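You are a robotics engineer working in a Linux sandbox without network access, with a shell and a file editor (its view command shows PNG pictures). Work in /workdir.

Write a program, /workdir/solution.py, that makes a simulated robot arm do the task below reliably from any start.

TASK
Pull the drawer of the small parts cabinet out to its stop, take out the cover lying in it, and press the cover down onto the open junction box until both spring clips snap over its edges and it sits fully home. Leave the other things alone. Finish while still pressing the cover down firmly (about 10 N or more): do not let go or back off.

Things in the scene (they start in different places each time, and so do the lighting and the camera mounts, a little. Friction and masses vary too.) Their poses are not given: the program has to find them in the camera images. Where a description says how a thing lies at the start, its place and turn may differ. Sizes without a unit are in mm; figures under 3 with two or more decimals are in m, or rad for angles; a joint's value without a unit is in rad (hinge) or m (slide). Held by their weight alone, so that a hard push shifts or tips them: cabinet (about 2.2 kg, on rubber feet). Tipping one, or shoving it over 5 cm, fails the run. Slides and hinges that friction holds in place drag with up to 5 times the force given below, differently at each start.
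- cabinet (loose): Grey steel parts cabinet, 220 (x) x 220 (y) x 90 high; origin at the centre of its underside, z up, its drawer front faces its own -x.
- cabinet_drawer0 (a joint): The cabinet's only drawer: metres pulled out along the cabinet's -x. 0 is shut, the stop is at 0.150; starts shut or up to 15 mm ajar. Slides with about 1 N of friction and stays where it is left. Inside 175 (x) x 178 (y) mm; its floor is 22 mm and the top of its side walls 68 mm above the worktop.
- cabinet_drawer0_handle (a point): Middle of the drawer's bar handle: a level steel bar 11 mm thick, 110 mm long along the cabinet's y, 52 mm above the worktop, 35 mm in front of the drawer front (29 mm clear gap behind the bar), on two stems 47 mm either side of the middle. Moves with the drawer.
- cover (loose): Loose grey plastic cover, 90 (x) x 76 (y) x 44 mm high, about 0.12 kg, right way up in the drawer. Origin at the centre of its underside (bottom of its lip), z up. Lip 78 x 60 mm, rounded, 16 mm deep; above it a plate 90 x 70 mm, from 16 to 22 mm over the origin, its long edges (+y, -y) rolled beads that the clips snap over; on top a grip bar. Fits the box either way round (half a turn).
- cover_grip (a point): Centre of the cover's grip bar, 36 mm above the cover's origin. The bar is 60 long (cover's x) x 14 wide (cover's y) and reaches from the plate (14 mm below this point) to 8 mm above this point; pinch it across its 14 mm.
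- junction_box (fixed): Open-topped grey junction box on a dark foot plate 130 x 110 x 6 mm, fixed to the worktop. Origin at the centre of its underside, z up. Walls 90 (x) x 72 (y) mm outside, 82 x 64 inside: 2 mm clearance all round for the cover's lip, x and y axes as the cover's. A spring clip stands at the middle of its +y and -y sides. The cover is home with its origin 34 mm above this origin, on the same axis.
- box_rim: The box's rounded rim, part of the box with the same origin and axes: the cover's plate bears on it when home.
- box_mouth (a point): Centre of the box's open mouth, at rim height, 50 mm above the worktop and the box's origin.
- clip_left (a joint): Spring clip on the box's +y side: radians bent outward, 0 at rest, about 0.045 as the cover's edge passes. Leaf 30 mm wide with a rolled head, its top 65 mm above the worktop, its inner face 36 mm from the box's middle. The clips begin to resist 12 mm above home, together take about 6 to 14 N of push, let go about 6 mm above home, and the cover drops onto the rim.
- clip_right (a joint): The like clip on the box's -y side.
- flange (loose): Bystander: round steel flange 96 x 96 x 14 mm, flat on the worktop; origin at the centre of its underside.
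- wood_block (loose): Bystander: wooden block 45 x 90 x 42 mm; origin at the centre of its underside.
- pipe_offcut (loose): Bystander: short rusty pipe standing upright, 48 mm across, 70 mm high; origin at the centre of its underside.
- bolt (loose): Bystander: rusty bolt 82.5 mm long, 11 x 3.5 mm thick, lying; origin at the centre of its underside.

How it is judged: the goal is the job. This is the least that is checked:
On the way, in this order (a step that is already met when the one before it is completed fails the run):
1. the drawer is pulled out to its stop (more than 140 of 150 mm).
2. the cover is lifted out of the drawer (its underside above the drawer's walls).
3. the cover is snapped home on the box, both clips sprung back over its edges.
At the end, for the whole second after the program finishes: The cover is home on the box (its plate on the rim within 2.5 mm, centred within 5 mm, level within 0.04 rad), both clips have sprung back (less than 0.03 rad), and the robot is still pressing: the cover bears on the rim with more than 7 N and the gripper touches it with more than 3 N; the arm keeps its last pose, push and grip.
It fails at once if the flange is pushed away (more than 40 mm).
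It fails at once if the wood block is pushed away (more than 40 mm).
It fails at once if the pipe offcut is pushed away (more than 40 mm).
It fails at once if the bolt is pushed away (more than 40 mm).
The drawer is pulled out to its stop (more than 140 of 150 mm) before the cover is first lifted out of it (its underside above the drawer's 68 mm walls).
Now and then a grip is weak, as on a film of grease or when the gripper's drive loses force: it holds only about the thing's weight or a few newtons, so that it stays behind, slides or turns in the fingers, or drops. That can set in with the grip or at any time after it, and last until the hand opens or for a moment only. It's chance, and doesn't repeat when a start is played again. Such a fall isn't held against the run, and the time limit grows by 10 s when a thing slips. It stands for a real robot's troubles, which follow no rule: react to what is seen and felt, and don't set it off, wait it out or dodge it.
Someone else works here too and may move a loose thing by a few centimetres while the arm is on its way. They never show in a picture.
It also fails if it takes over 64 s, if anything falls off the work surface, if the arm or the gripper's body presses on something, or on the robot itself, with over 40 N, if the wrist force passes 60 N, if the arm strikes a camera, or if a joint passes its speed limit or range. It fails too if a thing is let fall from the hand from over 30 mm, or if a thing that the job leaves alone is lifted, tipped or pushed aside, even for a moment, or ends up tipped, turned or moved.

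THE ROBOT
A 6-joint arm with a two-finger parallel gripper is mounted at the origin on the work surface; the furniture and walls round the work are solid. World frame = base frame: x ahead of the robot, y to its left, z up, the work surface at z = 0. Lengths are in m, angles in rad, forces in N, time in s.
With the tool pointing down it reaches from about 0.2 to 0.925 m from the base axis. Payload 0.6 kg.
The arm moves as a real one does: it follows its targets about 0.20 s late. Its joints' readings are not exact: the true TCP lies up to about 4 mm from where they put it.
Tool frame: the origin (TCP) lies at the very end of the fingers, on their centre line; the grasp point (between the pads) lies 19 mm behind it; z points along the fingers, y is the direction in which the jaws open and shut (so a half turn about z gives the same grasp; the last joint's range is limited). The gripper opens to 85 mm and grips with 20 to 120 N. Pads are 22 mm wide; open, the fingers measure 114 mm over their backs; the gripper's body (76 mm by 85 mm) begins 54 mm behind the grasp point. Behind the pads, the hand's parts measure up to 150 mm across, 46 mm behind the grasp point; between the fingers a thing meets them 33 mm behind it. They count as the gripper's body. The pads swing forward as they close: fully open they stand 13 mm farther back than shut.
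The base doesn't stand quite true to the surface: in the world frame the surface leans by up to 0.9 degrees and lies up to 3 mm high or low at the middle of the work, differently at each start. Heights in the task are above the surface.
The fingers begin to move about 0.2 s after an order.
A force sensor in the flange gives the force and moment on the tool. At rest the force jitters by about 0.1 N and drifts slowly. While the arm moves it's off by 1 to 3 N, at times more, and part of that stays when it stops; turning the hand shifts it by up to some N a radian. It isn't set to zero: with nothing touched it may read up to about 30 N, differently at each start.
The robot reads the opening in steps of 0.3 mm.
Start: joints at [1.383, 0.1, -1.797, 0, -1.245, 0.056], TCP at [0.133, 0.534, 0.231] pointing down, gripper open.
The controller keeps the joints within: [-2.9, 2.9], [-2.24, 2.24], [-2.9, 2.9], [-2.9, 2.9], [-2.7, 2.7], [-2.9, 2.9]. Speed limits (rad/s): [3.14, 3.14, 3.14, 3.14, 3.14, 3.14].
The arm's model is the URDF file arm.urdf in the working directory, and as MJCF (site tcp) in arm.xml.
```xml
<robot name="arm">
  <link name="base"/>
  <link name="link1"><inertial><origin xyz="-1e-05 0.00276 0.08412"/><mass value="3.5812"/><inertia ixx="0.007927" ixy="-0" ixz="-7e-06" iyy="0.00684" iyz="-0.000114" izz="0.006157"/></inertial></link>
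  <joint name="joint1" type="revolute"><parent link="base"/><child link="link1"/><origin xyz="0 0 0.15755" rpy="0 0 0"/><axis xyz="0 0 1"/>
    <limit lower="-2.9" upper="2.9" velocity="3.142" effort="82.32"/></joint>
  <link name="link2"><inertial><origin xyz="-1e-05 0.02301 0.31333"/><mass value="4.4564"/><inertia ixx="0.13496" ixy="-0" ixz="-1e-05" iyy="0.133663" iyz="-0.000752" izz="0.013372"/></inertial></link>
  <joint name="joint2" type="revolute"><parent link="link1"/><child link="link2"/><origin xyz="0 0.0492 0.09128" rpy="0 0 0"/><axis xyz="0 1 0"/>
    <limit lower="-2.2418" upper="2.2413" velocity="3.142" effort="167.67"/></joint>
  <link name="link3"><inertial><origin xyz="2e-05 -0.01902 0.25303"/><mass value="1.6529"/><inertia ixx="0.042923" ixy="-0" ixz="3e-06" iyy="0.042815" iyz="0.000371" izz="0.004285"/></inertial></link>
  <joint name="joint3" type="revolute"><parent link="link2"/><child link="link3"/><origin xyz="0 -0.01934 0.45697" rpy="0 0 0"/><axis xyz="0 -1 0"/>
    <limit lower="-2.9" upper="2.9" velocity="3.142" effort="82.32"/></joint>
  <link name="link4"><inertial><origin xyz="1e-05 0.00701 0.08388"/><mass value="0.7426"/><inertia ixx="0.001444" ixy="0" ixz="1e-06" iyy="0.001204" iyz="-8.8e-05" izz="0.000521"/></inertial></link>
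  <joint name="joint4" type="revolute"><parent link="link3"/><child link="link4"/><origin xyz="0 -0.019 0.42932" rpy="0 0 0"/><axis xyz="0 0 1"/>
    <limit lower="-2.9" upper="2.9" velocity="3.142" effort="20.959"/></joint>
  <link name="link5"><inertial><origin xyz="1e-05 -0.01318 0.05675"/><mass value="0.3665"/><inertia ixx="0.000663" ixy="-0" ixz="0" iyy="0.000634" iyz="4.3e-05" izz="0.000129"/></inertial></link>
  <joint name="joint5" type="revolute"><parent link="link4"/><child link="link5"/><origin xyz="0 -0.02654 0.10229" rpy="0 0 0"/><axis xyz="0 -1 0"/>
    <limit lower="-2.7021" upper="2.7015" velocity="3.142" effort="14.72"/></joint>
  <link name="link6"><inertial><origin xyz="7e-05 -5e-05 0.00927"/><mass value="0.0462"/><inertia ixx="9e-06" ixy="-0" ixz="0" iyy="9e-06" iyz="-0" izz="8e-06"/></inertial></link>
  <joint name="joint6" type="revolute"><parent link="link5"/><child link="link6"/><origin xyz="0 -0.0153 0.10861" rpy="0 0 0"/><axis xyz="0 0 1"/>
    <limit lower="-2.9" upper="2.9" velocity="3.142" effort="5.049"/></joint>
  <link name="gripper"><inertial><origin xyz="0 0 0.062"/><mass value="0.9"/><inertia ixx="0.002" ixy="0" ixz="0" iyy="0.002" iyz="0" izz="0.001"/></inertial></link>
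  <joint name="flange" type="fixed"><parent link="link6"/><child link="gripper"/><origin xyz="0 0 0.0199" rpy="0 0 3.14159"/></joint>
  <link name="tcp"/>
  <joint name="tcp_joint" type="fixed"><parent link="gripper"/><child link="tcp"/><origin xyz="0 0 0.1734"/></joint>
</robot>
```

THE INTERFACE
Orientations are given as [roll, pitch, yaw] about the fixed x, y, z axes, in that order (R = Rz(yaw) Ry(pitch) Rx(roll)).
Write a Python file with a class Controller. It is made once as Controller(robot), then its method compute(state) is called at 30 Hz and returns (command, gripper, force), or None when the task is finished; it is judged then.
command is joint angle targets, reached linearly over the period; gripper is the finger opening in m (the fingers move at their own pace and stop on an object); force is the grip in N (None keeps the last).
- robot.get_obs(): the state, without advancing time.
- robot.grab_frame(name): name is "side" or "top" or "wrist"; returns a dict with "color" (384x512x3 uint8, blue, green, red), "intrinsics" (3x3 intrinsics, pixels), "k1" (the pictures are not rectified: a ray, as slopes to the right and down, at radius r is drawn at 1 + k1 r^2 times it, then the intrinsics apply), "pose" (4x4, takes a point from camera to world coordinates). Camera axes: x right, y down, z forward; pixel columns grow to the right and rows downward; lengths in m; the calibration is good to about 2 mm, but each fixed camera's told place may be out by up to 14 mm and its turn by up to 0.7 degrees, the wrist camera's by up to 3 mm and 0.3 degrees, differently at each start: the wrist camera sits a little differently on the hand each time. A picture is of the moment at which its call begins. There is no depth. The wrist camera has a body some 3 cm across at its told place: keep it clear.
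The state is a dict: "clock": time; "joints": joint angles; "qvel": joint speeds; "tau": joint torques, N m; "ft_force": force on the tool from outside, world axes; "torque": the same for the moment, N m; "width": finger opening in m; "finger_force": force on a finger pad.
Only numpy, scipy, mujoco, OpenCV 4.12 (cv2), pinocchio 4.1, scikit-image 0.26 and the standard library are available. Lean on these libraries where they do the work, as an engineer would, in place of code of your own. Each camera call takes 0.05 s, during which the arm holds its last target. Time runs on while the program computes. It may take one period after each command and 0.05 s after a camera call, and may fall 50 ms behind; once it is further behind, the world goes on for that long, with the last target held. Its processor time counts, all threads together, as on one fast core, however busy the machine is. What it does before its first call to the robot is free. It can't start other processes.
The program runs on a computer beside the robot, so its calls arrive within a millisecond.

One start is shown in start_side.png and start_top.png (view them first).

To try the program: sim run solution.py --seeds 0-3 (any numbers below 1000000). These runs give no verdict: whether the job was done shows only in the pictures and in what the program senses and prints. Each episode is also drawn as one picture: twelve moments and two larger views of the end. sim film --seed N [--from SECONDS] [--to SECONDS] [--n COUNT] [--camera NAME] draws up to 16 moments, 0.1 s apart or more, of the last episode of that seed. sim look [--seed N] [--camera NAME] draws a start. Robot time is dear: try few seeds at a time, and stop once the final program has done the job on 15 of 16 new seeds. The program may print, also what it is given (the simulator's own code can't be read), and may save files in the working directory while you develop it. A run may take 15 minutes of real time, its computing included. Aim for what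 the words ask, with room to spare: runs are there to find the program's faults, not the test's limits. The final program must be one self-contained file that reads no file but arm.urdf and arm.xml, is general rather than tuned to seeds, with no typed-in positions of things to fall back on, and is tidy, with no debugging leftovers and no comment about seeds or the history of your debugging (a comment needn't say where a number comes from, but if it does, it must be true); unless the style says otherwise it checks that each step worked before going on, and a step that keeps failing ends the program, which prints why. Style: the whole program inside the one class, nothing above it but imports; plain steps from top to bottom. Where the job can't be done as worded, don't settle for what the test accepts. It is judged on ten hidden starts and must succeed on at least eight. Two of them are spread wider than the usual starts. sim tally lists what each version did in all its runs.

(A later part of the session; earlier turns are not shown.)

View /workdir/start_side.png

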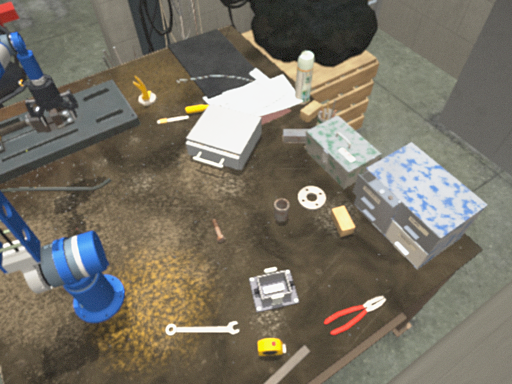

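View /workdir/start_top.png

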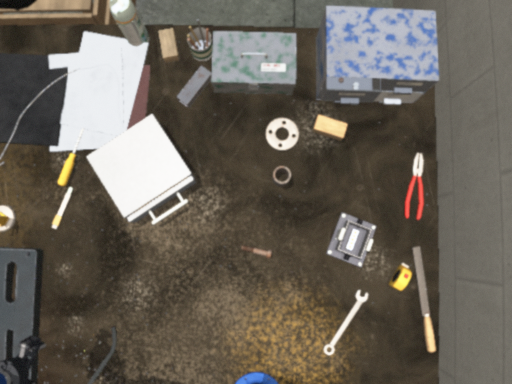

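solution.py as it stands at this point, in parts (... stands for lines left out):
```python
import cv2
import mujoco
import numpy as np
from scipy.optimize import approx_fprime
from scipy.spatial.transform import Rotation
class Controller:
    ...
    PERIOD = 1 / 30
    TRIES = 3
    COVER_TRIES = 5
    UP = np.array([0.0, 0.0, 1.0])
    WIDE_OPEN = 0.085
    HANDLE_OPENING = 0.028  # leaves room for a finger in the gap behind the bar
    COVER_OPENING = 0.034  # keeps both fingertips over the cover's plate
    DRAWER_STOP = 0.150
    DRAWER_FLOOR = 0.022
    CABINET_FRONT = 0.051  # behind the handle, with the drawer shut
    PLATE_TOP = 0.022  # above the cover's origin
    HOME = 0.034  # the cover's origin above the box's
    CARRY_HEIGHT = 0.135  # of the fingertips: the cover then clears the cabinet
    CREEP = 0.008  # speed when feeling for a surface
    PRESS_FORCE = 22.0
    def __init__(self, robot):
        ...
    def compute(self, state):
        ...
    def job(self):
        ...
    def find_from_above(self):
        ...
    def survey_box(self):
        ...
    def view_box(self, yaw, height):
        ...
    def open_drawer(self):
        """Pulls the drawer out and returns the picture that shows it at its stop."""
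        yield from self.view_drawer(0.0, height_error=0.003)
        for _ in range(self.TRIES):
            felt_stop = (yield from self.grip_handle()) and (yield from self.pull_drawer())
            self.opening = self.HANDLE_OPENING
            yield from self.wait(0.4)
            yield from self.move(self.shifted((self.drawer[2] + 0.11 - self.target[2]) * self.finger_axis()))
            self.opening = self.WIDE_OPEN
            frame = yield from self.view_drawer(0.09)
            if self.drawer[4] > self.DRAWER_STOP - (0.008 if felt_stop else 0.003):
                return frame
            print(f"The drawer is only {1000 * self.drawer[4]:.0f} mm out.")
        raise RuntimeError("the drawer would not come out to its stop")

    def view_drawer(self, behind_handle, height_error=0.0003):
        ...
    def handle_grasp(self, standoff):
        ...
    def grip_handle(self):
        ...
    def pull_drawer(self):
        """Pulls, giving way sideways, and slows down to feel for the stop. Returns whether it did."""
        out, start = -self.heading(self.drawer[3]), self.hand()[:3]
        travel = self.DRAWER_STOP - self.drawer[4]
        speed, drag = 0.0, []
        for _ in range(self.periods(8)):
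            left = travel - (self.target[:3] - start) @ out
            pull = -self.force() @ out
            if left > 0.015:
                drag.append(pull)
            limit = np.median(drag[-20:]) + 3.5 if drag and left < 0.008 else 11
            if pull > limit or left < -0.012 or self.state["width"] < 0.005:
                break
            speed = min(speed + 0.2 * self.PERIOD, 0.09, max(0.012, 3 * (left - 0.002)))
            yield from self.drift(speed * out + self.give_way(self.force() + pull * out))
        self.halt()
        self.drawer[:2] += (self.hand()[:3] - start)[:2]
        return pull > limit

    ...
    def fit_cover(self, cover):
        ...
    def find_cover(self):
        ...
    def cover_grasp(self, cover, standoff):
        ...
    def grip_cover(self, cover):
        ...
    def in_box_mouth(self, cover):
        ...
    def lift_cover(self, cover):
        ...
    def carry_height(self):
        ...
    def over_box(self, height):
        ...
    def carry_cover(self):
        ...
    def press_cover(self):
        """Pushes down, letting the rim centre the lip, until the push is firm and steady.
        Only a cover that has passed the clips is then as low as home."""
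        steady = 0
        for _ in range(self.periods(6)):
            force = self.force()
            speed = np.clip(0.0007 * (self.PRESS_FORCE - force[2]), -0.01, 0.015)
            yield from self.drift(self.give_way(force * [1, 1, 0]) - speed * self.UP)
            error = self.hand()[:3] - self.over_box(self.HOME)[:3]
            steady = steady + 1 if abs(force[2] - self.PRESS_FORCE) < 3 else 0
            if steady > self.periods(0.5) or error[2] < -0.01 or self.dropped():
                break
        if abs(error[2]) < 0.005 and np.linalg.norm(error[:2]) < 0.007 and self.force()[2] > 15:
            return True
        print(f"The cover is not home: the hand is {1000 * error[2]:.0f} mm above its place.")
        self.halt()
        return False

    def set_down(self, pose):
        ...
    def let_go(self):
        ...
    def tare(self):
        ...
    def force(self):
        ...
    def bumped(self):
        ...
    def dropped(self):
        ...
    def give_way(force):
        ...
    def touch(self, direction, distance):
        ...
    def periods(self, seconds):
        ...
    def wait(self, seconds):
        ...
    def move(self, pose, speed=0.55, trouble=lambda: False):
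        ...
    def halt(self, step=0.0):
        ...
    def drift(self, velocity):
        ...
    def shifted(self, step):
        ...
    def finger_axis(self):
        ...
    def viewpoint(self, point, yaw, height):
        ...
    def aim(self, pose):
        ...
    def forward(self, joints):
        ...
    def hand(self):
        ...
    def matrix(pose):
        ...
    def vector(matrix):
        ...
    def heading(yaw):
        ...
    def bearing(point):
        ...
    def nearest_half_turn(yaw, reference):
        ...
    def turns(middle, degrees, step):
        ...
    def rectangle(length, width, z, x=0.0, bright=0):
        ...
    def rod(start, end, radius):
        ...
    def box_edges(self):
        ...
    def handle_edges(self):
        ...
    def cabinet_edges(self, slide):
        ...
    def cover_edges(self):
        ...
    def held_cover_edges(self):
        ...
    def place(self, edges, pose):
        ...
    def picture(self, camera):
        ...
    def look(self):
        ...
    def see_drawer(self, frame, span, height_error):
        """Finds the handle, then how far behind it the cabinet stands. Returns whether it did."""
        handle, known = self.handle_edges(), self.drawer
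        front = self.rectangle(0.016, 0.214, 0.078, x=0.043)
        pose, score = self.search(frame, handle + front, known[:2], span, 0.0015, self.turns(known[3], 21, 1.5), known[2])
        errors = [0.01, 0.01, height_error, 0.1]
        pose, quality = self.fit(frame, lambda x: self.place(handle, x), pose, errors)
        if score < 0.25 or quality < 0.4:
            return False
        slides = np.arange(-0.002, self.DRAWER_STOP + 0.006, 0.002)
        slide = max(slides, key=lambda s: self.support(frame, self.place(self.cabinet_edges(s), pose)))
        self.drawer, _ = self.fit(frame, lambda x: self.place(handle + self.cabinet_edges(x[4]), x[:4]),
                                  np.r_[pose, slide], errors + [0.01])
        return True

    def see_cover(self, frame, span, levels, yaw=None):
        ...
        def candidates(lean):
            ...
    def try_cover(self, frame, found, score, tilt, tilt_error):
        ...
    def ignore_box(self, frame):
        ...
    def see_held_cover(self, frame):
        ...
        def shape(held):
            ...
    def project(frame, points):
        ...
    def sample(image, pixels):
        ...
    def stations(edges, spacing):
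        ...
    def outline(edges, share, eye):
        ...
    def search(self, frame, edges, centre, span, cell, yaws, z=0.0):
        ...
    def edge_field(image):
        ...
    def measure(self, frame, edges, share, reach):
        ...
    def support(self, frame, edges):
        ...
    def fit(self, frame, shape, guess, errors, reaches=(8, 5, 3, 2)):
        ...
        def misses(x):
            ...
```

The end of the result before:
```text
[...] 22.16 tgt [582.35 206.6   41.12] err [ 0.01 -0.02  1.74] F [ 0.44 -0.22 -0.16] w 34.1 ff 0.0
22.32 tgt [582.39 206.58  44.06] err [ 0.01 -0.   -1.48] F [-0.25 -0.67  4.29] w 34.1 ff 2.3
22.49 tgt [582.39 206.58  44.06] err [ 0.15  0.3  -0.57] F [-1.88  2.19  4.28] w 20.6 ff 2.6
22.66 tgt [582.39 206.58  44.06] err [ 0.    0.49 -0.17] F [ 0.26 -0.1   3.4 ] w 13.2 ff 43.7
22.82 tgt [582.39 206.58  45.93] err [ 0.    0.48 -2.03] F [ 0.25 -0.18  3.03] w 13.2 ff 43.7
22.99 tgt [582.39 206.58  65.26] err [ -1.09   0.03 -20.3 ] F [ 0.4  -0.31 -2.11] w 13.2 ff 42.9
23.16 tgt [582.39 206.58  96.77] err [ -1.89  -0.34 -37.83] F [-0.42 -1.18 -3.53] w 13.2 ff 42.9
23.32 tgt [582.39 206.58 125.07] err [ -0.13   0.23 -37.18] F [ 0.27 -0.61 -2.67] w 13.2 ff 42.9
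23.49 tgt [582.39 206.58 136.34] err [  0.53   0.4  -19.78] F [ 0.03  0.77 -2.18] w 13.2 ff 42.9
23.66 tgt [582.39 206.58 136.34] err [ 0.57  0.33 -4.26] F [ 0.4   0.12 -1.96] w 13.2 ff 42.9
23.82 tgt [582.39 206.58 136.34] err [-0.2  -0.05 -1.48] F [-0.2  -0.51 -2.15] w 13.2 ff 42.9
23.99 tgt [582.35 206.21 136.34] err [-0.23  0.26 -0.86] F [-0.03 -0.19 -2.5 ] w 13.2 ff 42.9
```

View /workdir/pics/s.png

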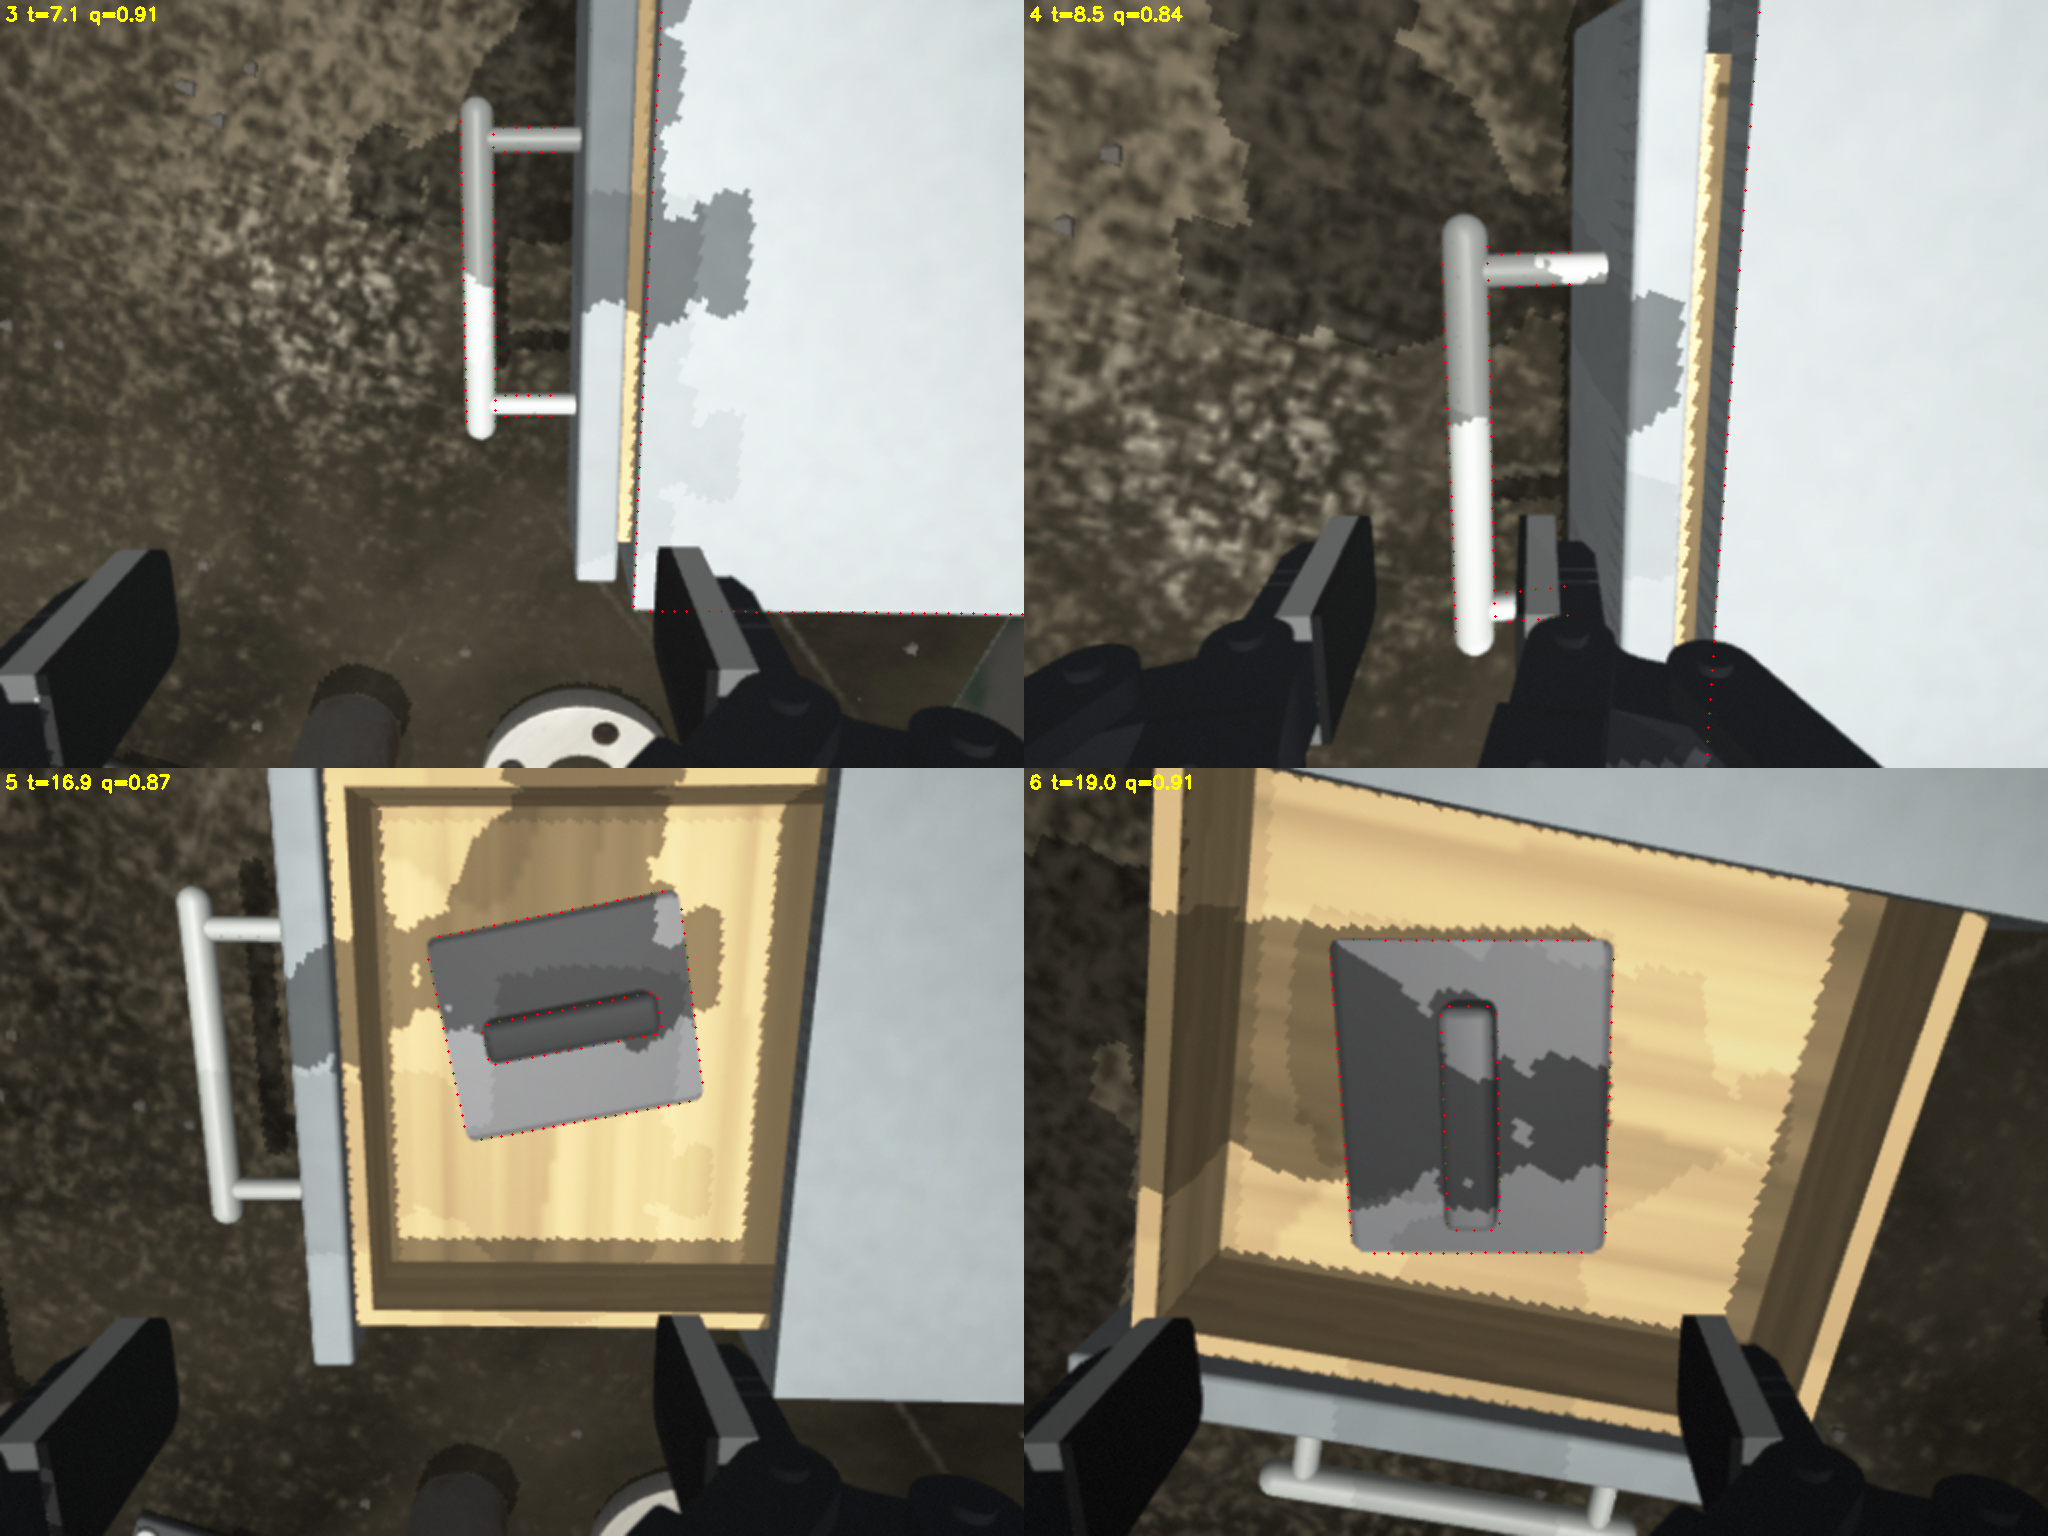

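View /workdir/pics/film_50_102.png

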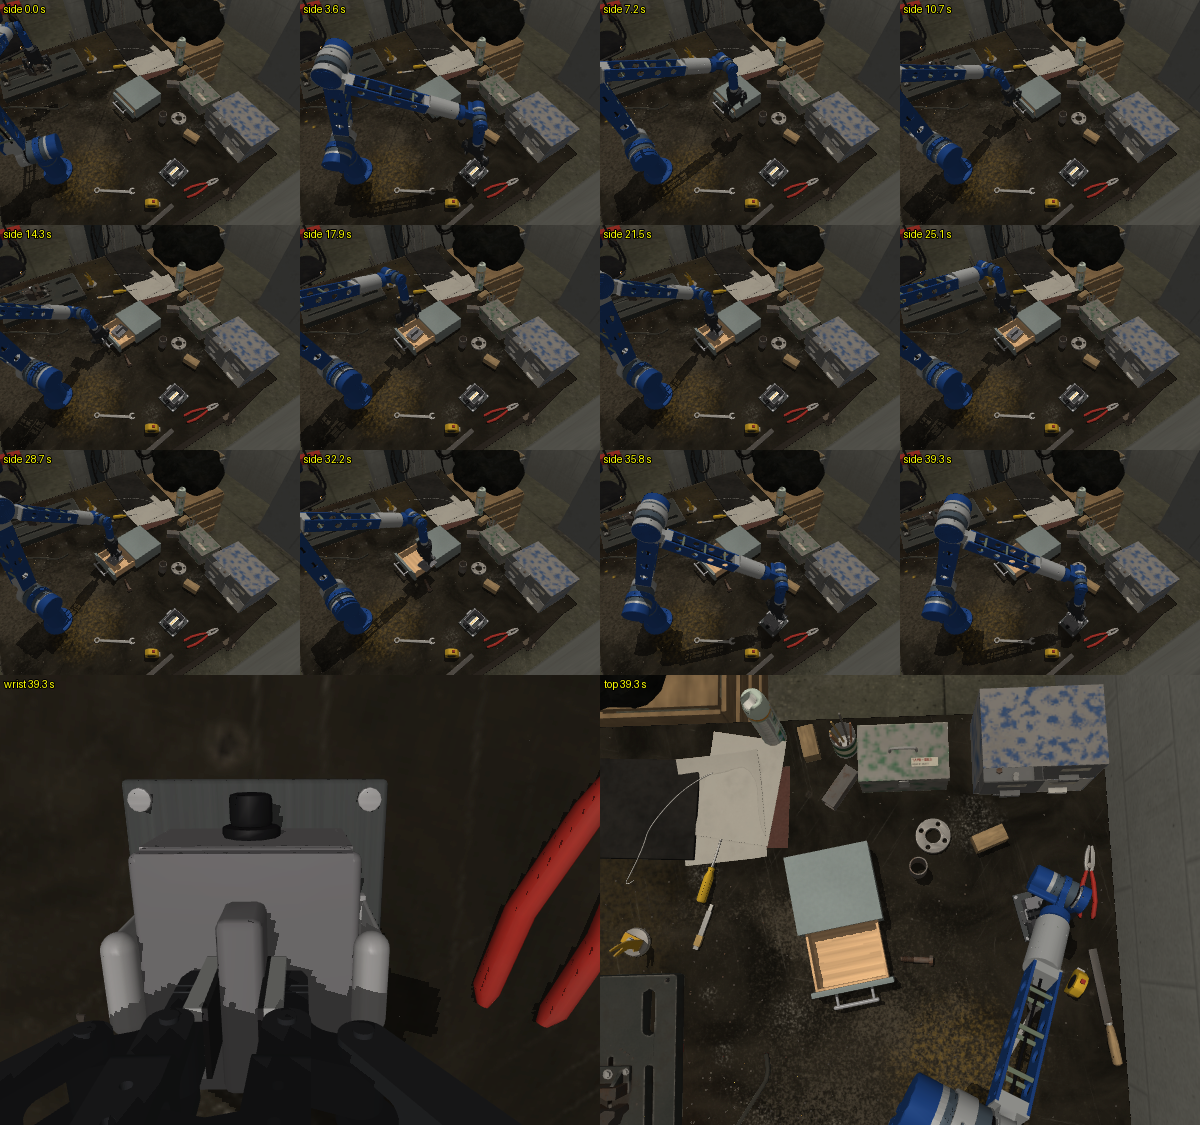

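```bash
cd /workdir; cat > dev/t9.py <<'E'
import pickle,sys,numpy as np,cv2,glob
sys.path.insert(0,'.');from solution import Controller as C
np.set_printoptions(precision=4,suppress=True,linewidth=200)
class D(C):
    def fit(s,*a):
        r=super().fit(*a);s.q.append(round(float(r[1]),2));return r
    def search(s,*a):
        r=super().search(*a);s.q.append(round(r[1],2));return r
c=D(None)
for fn in sorted(glob.glob('data/run_*.pkl')):
    d=pickle.load(open(fn,'rb'));F=[a for a in d['fits'] if len(a[3])==5];i=F[-1][1];g=F[-1][3]
    f=d['frames'][i];f['smooth']=cv2.GaussianBlur(f['color'].astype('f4'),(0,0),.6);f['mask']=np.ones((384,512),'f4');o=[]
    for he in(.0003,.003):
        c.drawer=g.copy();c.q=[];c.see_drawer(f,.03,he);o+=[c.drawer[[2,4]]*1e3,c.q]
    print(fn[9:-4],*o,'start',round(F[0][3][4]*1e3,1),'start+moved',round((F[0][3][4]+np.linalg.norm(F[0][3][:2]-g[:2]))*1e3,1))
E
python3 dev/t9.py
```

```text
13025 [ -1.6419 146.2964] [0.78, 0.85, 0.92] [ -2.5223 146.9514] [0.78, 0.96, 0.92] start 0.1 start+moved 146.6
1506 [  0.1972 151.3855] [0.64, 0.91, 0.94] [  0.1074 151.4545] [0.64, 0.96, 0.94] start 7.6 start+moved 152.1
15246 [  1.039  149.7312] [0.71, 0.58, 0.75] [ -0.8908 151.2388] [0.71, 0.57, 0.78] start 8.4 start+moved 149.8
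16698 [  4.2425 150.2954] [0.69, 0.92, 0.96] [  3.9705 150.5309] [0.69, 0.93, 0.95] start 3.9 start+moved 150.1
18177 [  0.276  147.9619] [0.7, 0.76, 0.86] [ -0.0481 148.2111] [0.7, 0.8, 0.87] start 8.3 start+moved 148.1
18732 [  6.0638 150.1703] [0.69, 0.96, 0.97] [  4.9776 151.0336] [0.69, 0.96, 0.95] start 14.5 start+moved 150.8
23623 [  1.312  146.0817] [0.74, 0.53, 0.78] [  1.268  146.1149] [0.74, 0.66, 0.74] start 2.6 start+moved 151.7
24086 [  4.3732 150.4146] [0.66, 0.89, 0.94] [  3.5145 151.099 ] [0.66, 0.86, 0.93] start 11.8 start+moved 150.6
30824 [ -0.8414 150.0779] [0.71, 0.62, 0.81] [ -1.3409 150.564 ] [0.71, 0.61, 0.8] start -0.0 start+moved 150.3
69238 [  0.7517 150.917 ] [0.7, 0.7, 0.93] [  0.0691 151.4816] [0.7, 0.7, 0.92] start 8.3 start+moved 151.0
77216 [  0.6352 149.5677] [0.69, 0.66, 0.84] [ -0.2038 150.2069] [0.69, 0.66, 0.84] start 8.4 start+moved 149.8
83323 [  1.9493 150.0622] [0.7, 0.97, 0.98] [  1.5302 150.3774] [0.7, 0.97, 0.98] start 0.6 start+moved 150.0
86372 [  1.1409 148.8717] [0.73, 0.65, 0.82] [  0.4638 149.3925] [0.73, 0.65, 0.82] start 12.0 start+moved 148.9
88215 [ -2.1326 148.3559] [0.69, 0.83, 0.84] [ -0.8737 147.4024] [0.69, 0.85, 0.84] start -0.3 start+moved 148.4
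88649 [  0.7064 150.501 ] [0.67, 0.9, 0.95] [ -0.3644 151.3639] [0.67, 0.92, 0.93] start 4.4 start+moved 151.4
93477 [  1.6704 147.3048] [0.74, 0.89, 0.95] [  1.3781 147.524 ] [0.74, 0.96, 0.95] start 3.7 start+moved 147.9
93873 [  0.5752 149.3802] [0.71, 0.96, 0.98] [  0.1869 149.6656] [0.71, 0.96, 0.98] start 10.1 start+moved 150.1
```

```bash
cd /workdir; python3 - <<'E'
import pickle,sys,numpy as np,cv2
sys.path.insert(0,'.');from solution import Controller as C
c=C(None);d=pickle.load(open('data/run_13025.pkl','rb'));ims=[]
X,Y=np.meshgrid(np.arange(.3,.6,.0006),np.arange(-.1,.2,.0006))
for i in (0,2,5,8):
    f=d['frames'][i];ims.append(c.sample(f['color'],c.project(f,np.stack([X,Y,X*0+.003],-1))))
cv2.imwrite('pics/s.png',np.hstack(ims))
E
```

View /workdir/pics/s.png

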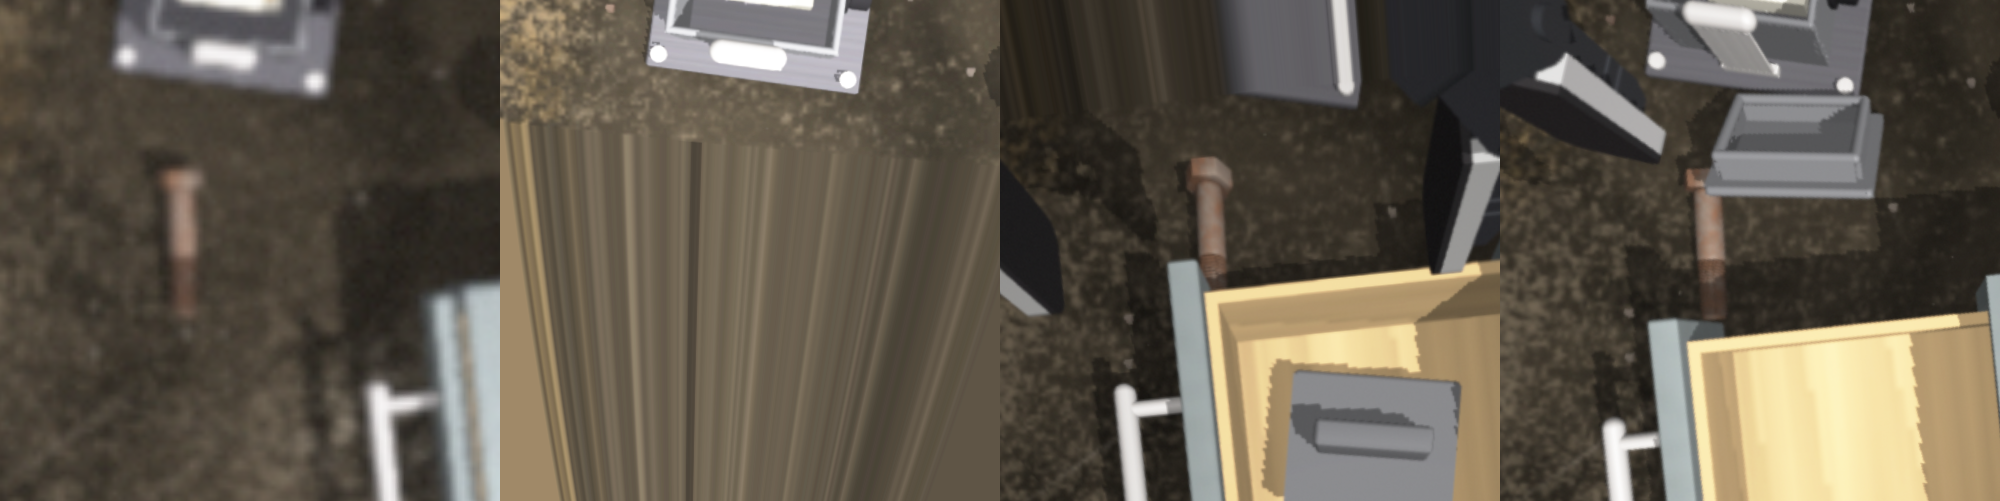

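```bash
cd /workdir; python3 - <<'E'
t=open('solution.py').read()
def R(a,b):
    global t
    assert t.count(a)==1,a
    t=t.replace(a,b)
R("""            felt_stop = (yield from self.grip_handle()) and (yield from self.pull_drawer())
""","""            if (yield from self.grip_handle()):
                yield from self.pull_drawer()
""")
R("self.DRAWER_STOP - (0.008 if felt_stop else 0.003):","self.DRAWER_STOP - 0.007:")
R('''and slows down to feel for the stop. Returns whether it did."""''','''and slows down to feel for the stop. A cabinet may slide
        before the stop is felt, so the pull also ends a little past where the stop should be."""''')
R('''            if pull > limit or left < -0.012 or self.state["width"] < 0.005:
                break
''','''            if pull > limit:
                self.halt()
                break
            if left < -0.006 or self.state["width"] < 0.005:
                break
''')
R('''        self.halt()
        self.drawer[:2] += (self.hand()[:3] - start)[:2]
        return pull > limit
''','''        self.drawer[:2] += (self.hand()[:3] - start)[:2]
''')
R("score < 0.25 or quality < 0.4:","score < 0.3 or quality < 0.3:")
open('solution.py','w').write(t)
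E
sim run solution.py --seeds 200-207 | grep -v printed; sim run solution.py --seeds 208-215 | grep -v printed
```

```text
seed 200: ran (33.2 s, 1.85 s of it while the program computed)
  peaks (forces smoothed over 0.04 s; joint_speed as a share of its limit): {'wrist_N': 24.77, 'joint_speed': 0.54}
    The cover is home and pressed down with 21 N.
seed 201: ran (32.68 s, 1.83 s of it while the program computed)
  peaks (forces smoothed over 0.04 s; joint_speed as a share of its limit): {'wrist_N': 23.78, 'joint_speed': 0.55}
    The cover is home and pressed down with 24 N.
seed 202: ran (33.11 s, 1.86 s of it while the program computed)
  peaks (forces smoothed over 0.04 s; joint_speed as a share of its limit): {'wrist_N': 24.73, 'joint_speed': 0.55}
    The cover is home and pressed down with 24 N.
seed 203: ran (30.07 s, 1.89 s of it while the program computed)
  peaks (forces smoothed over 0.04 s; joint_speed as a share of its limit): {'wrist_N': 24.65, 'joint_speed': 0.55}
    The cover is home and pressed down with 22 N.
seed 204: ran (32.48 s, 1.83 s of it while the program computed)
  peaks (forces smoothed over 0.04 s; joint_speed as a share of its limit): {'wrist_N': 23.45, 'joint_speed': 0.54}
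    The cover is home and pressed down with 23 N.
seed 205: ran (30.53 s, 1.95 s of it while the program computed)
  peaks (forces smoothed over 0.04 s; joint_speed as a share of its limit): {'wrist_N': 23.48, 'joint_speed': 0.55}
    The cover is home and pressed down with 24 N.
seed 206: ran (31.56 s, 1.88 s of it while the program computed)
  peaks (forces smoothed over 0.04 s; joint_speed as a share of its limit): {'wrist_N': 23.37, 'joint_speed': 0.55}
    The cover is home and pressed down with 21 N.
seed 207: ran (31.37 s, 2.25 s of it while the program computed)
  peaks (forces smoothed over 0.04 s; joint_speed as a share of its limit): {'wrist_N': 23.61, 'joint_speed': 0.56}
    The cover is home and pressed down with 24 N.
seed 200 drawn, picture: /workdir/pics/film_59_200.png
seed 201 drawn, picture: /workdir/pics/film_59_201.png
seed 202 drawn, picture: /workdir/pics/film_59_202.png
seed 203 drawn, picture: /workdir/pics/film_59_203.png
seed 204 drawn, picture: /workdir/pics/film_59_204.png
seed 205 drawn, picture: /workdir/pics/film_59_205.png
seed 206 drawn, picture: /workdir/pics/film_59_206.png
seed 207 drawn, picture: /workdir/pics/film_59_207.png
8 run
seed 208: ran (31.32 s, 2.3 s of it while the program computed)
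  peaks (forces smoothed over 0.04 s; joint_speed as a share of its limit): {'wrist_N': 23.49, 'joint_speed': 0.56}
    The cover is home and pressed down with 23 N.
seed 209: ran (31.13 s, 1.88 s of it while the program computed)
  peaks (forces smoothed over 0.04 s; joint_speed as a share of its limit): {'wrist_N': 23.63, 'joint_speed': 0.55}
    The cover is home and pressed down with 23 N.
seed 210: ran (33.06 s, 1.88 s of it while the program computed)
  peaks (forces smoothed over 0.04 s; joint_speed as a share of its limit): {'wrist_N': 25.92, 'joint_speed': 0.54}
    The cover is home and pressed down with 21 N.
seed 211: ran (39.33 s, 2.28 s of it while the program computed)
  peaks (forces smoothed over 0.04 s; joint_speed as a share of its limit): {'wrist_N': 23.08, 'joint_speed': 0.55}
    The cover has slipped in the fingers.
    The cover is home and pressed down with 23 N.
seed 212: ran (33.16 s, 1.88 s of it while the program computed)
  peaks (forces smoothed over 0.04 s; joint_speed as a share of its limit): {'wrist_N': 24.98, 'joint_speed': 0.55}
    The cover is home and pressed down with 21 N.
seed 213: ran (39.36 s, 2.27 s of it while the program computed)
  peaks (forces smoothed over 0.04 s; joint_speed as a share of its limit): {'wrist_N': 24.23, 'joint_speed': 0.56}
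    The cover has slipped in the fingers.
    The cover is home and pressed down with 25 N.
seed 214: ran (31.5 s, 1.88 s of it while the program computed)
  peaks (forces smoothed over 0.04 s; joint_speed as a share of its limit): {'wrist_N': 24.27, 'joint_speed': 0.55}
    The cover is home and pressed down with 23 N.
seed 215: ran (31.58 s, 2.27 s of it while the program computed)
  peaks (forces smoothed over 0.04 s; joint_speed as a share of its limit): {'wrist_N': 24.31, 'joint_speed': 0.54}
    The cover is home and pressed down with 23 N.
seed 208 drawn, picture: /workdir/pics/film_67_208.png
seed 209 drawn, picture: /workdir/pics/film_67_209.png
seed 210 drawn, picture: /workdir/pics/film_67_210.png
seed 211 drawn, picture: /workdir/pics/film_67_211.png
seed 212 drawn, picture: /workdir/pics/film_67_212.png
seed 213 drawn, picture: /workdir/pics/film_67_213.png
seed 214 drawn, picture: /workdir/pics/film_67_214.png
seed 215 drawn, picture: /workdir/pics/film_67_215.png
8 run
```

```bash
cd /workdir; python3 - <<'E'
import cv2,glob,numpy as np,subprocess,re
W=[];T=[]
for s in range(200,216):
    im=cv2.imread(glob.glob(f'pics/film_*_{s}.png')[0]);w=im[750:1125,60:460].copy();w=(255*(w/255.)**.7).astype('u1');cv2.putText(w,str(s),(5,25),0,.8,(0,255,255),2);W.append(w)
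    p=re.search(r'/workdir\S+png',subprocess.run(f'sim film --seed {s} --from 0 --to 0.1 --n 1 --camera top',shell=True,capture_output=True,text=True).stdout).group()
    a=cv2.imread(p)
    if s==200: print(a.shape)
    if a.shape[1]/a.shape[0]>1.5: a=a[:,:a.shape[0]*4//3]
    a=cv2.resize(a,(600,450));b=im[675:,600:]
    g=lambda x:cv2.cvtColor(x,cv2.COLOR_BGR2GRAY)
    t=np.clip(np.dstack([g(b),g(b),g(a)])*1.4,0,255).astype('u1')[60:400,80:560].copy();cv2.putText(t,str(s),(5,330),0,.8,(0,255,255),2);T.append(t)
for n,I in(('a',W),('b',T)):cv2.imwrite(f'pics/{n}.png',np.vstack([np.hstack(I[i:i+4]) for i in range(0,16,4)]))
E
sim tally | tail -30; grep -n "print\|seed" solution.py
```

View /workdir/pics/a.png

View /workdir/pics/b.png

```text
(450, 1200, 3)
version 1, dev/cap.py: 16 runs, on seeds 0-15; peak wrist force 0 N, highest fall 0 mm, largest shift of a thing to be left alone 0 mm
version 2, dev/ex1.py: 2 runs, on seeds 0-1; peak wrist force 1 N, highest fall 0 mm, largest shift of a thing to be left alone 0 mm
version 3, dev/dbg.py: 2 runs, on seeds 0-1; peak wrist force 10 N, highest fall 0 mm, largest shift of a thing to be left alone 0 mm
version 4, dev/dbg.py: 10 runs, on seeds 0-9; peak wrist force 25 N, highest fall 0 mm, largest shift of a thing to be left alone 0 mm
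version 5, dev/dbg.py: 6 runs, on seeds 10-15; peak wrist force 24 N, highest fall 91 mm, largest shift of a thing to be left alone 1 mm
version 6, dev/dbg.py: 6 runs, on seeds 10-15; peak wrist force 25 N, highest fall 68 mm, largest shift of a thing to be left alone 0 mm
version 7, solution.py: 8 runs, on seeds 100-107; peak wrist force 25 N, highest fall 0 mm, largest shift of a thing to be left alone 0 mm
version 8, dev/dbg.py: 1 runs, on seeds 101; peak wrist force 24 N, highest fall 0 mm, largest shift of a thing to be left alone 0 mm
version 9, solution.py as it stands: 16 runs, on seeds 200-215; peak wrist force 26 N, highest fall 0 mm, largest shift of a thing to be left alone 0 mm
59:            print("Giving up:", reason)
77:                print(f"The cover is home and pressed down with {self.force()[2]:.0f} N.")
143:            print(f"The drawer is only {1000 * self.drawer[4]:.0f} mm out.")
207:            print("The cover was not gripped.")
211:                print("The cover has slipped in the fingers.")
322:        print(f"The cover is not home: the hand is {1000 * error[2]:.0f} mm above its place.")
```

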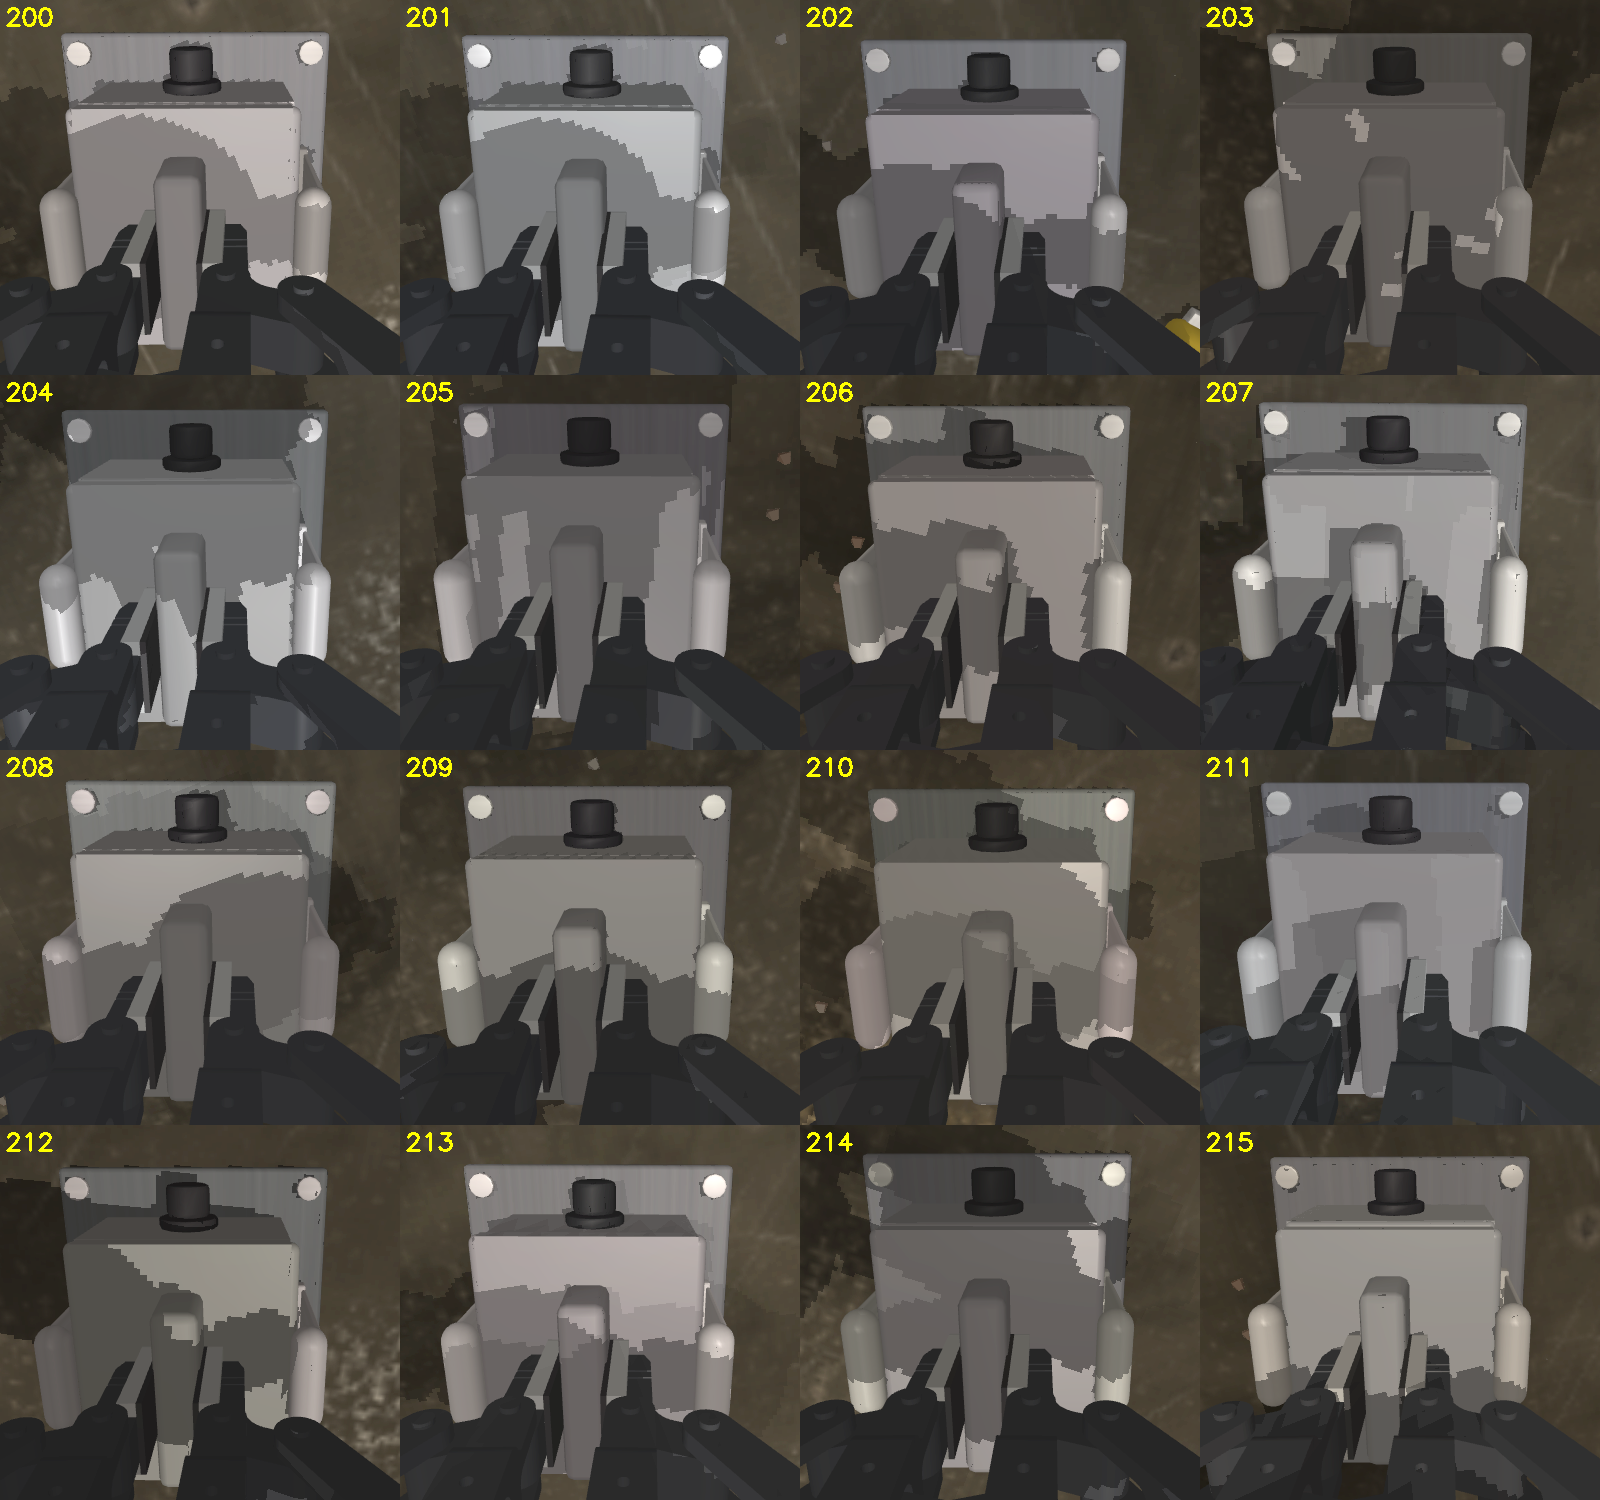

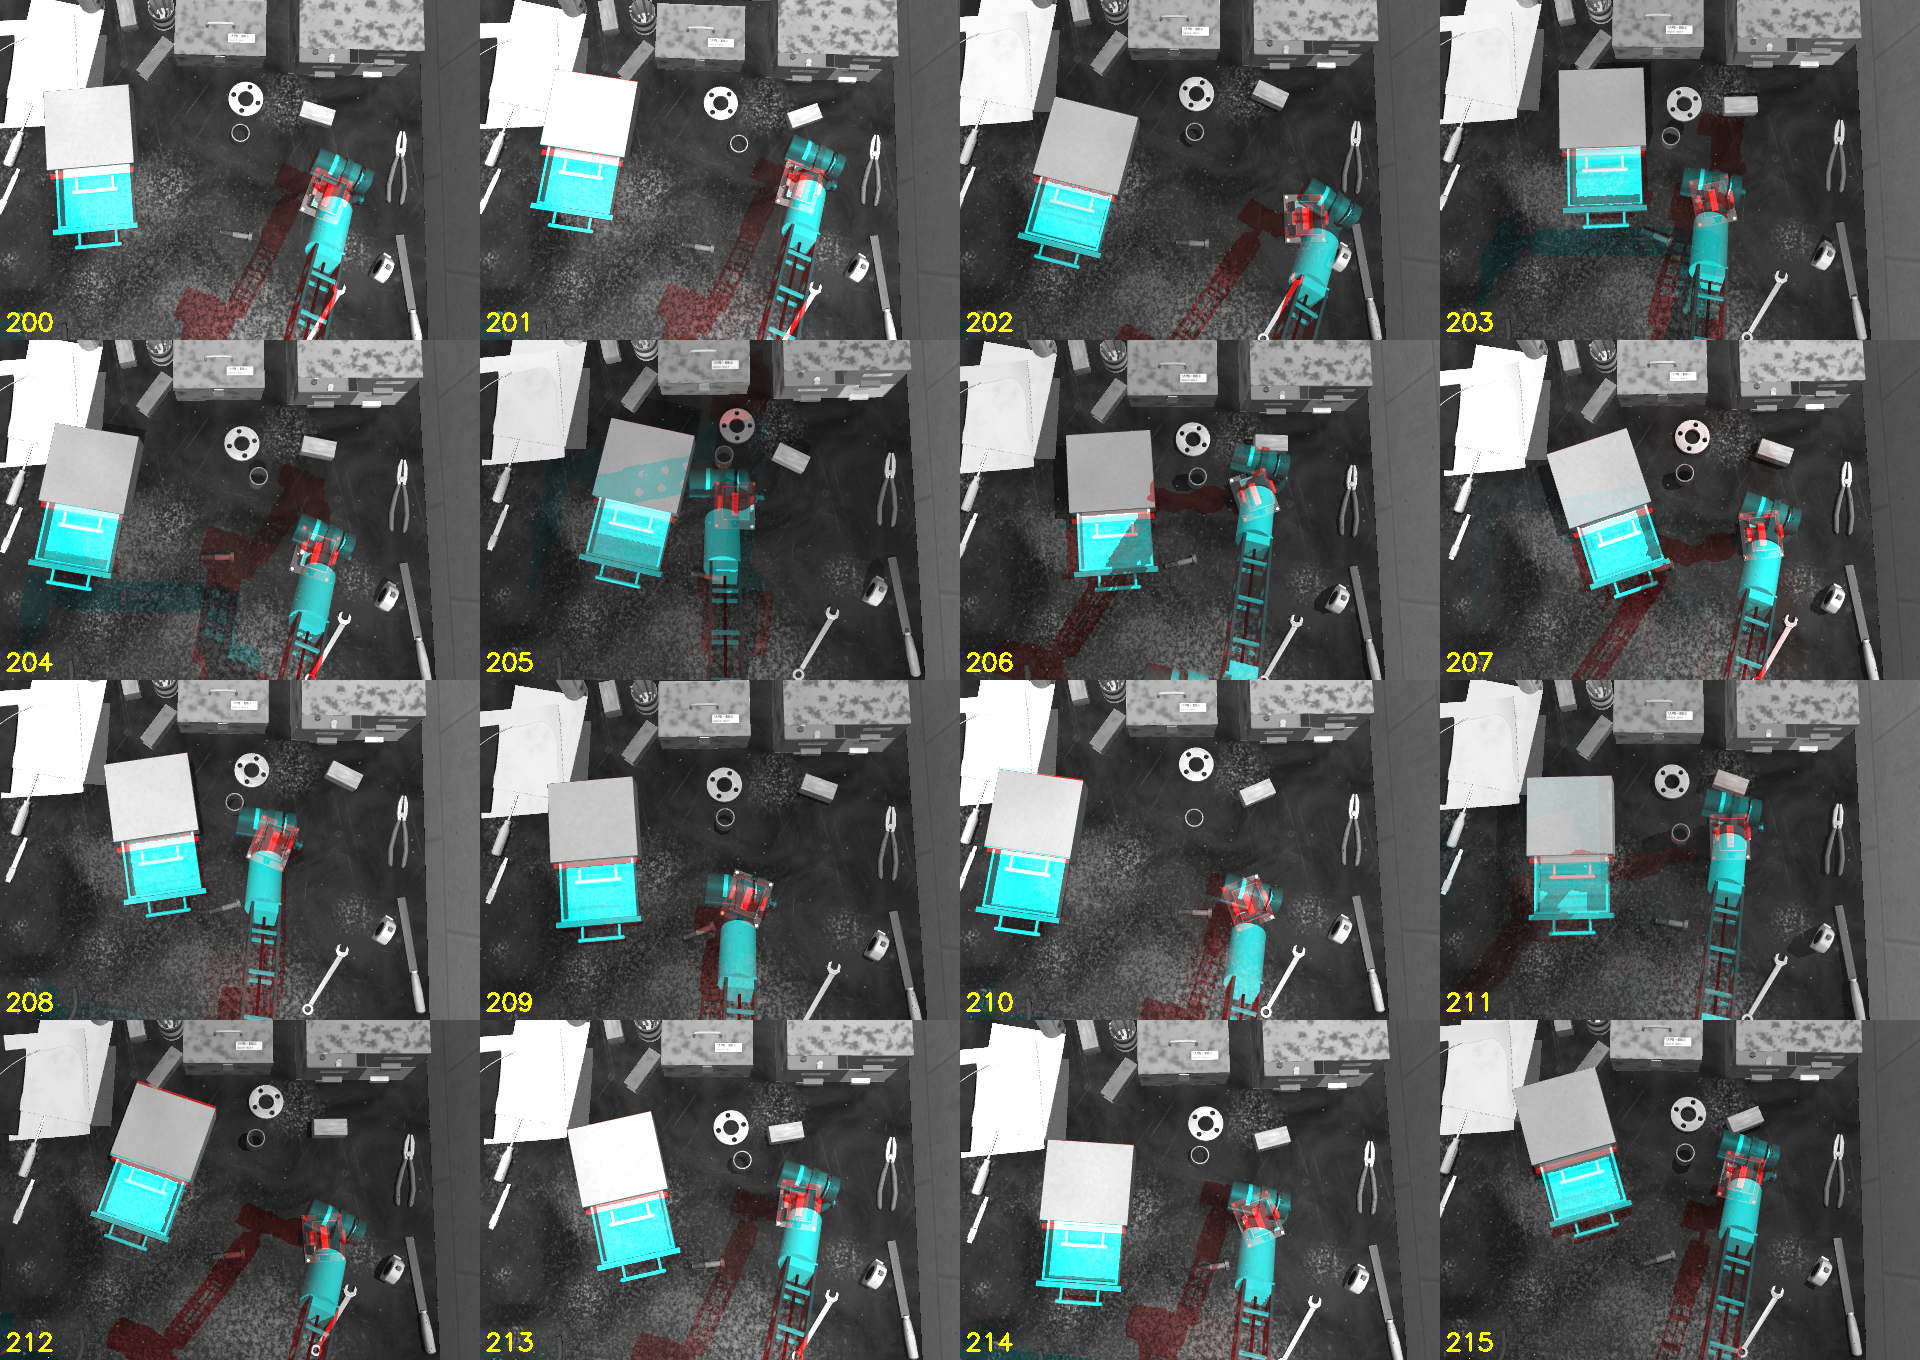

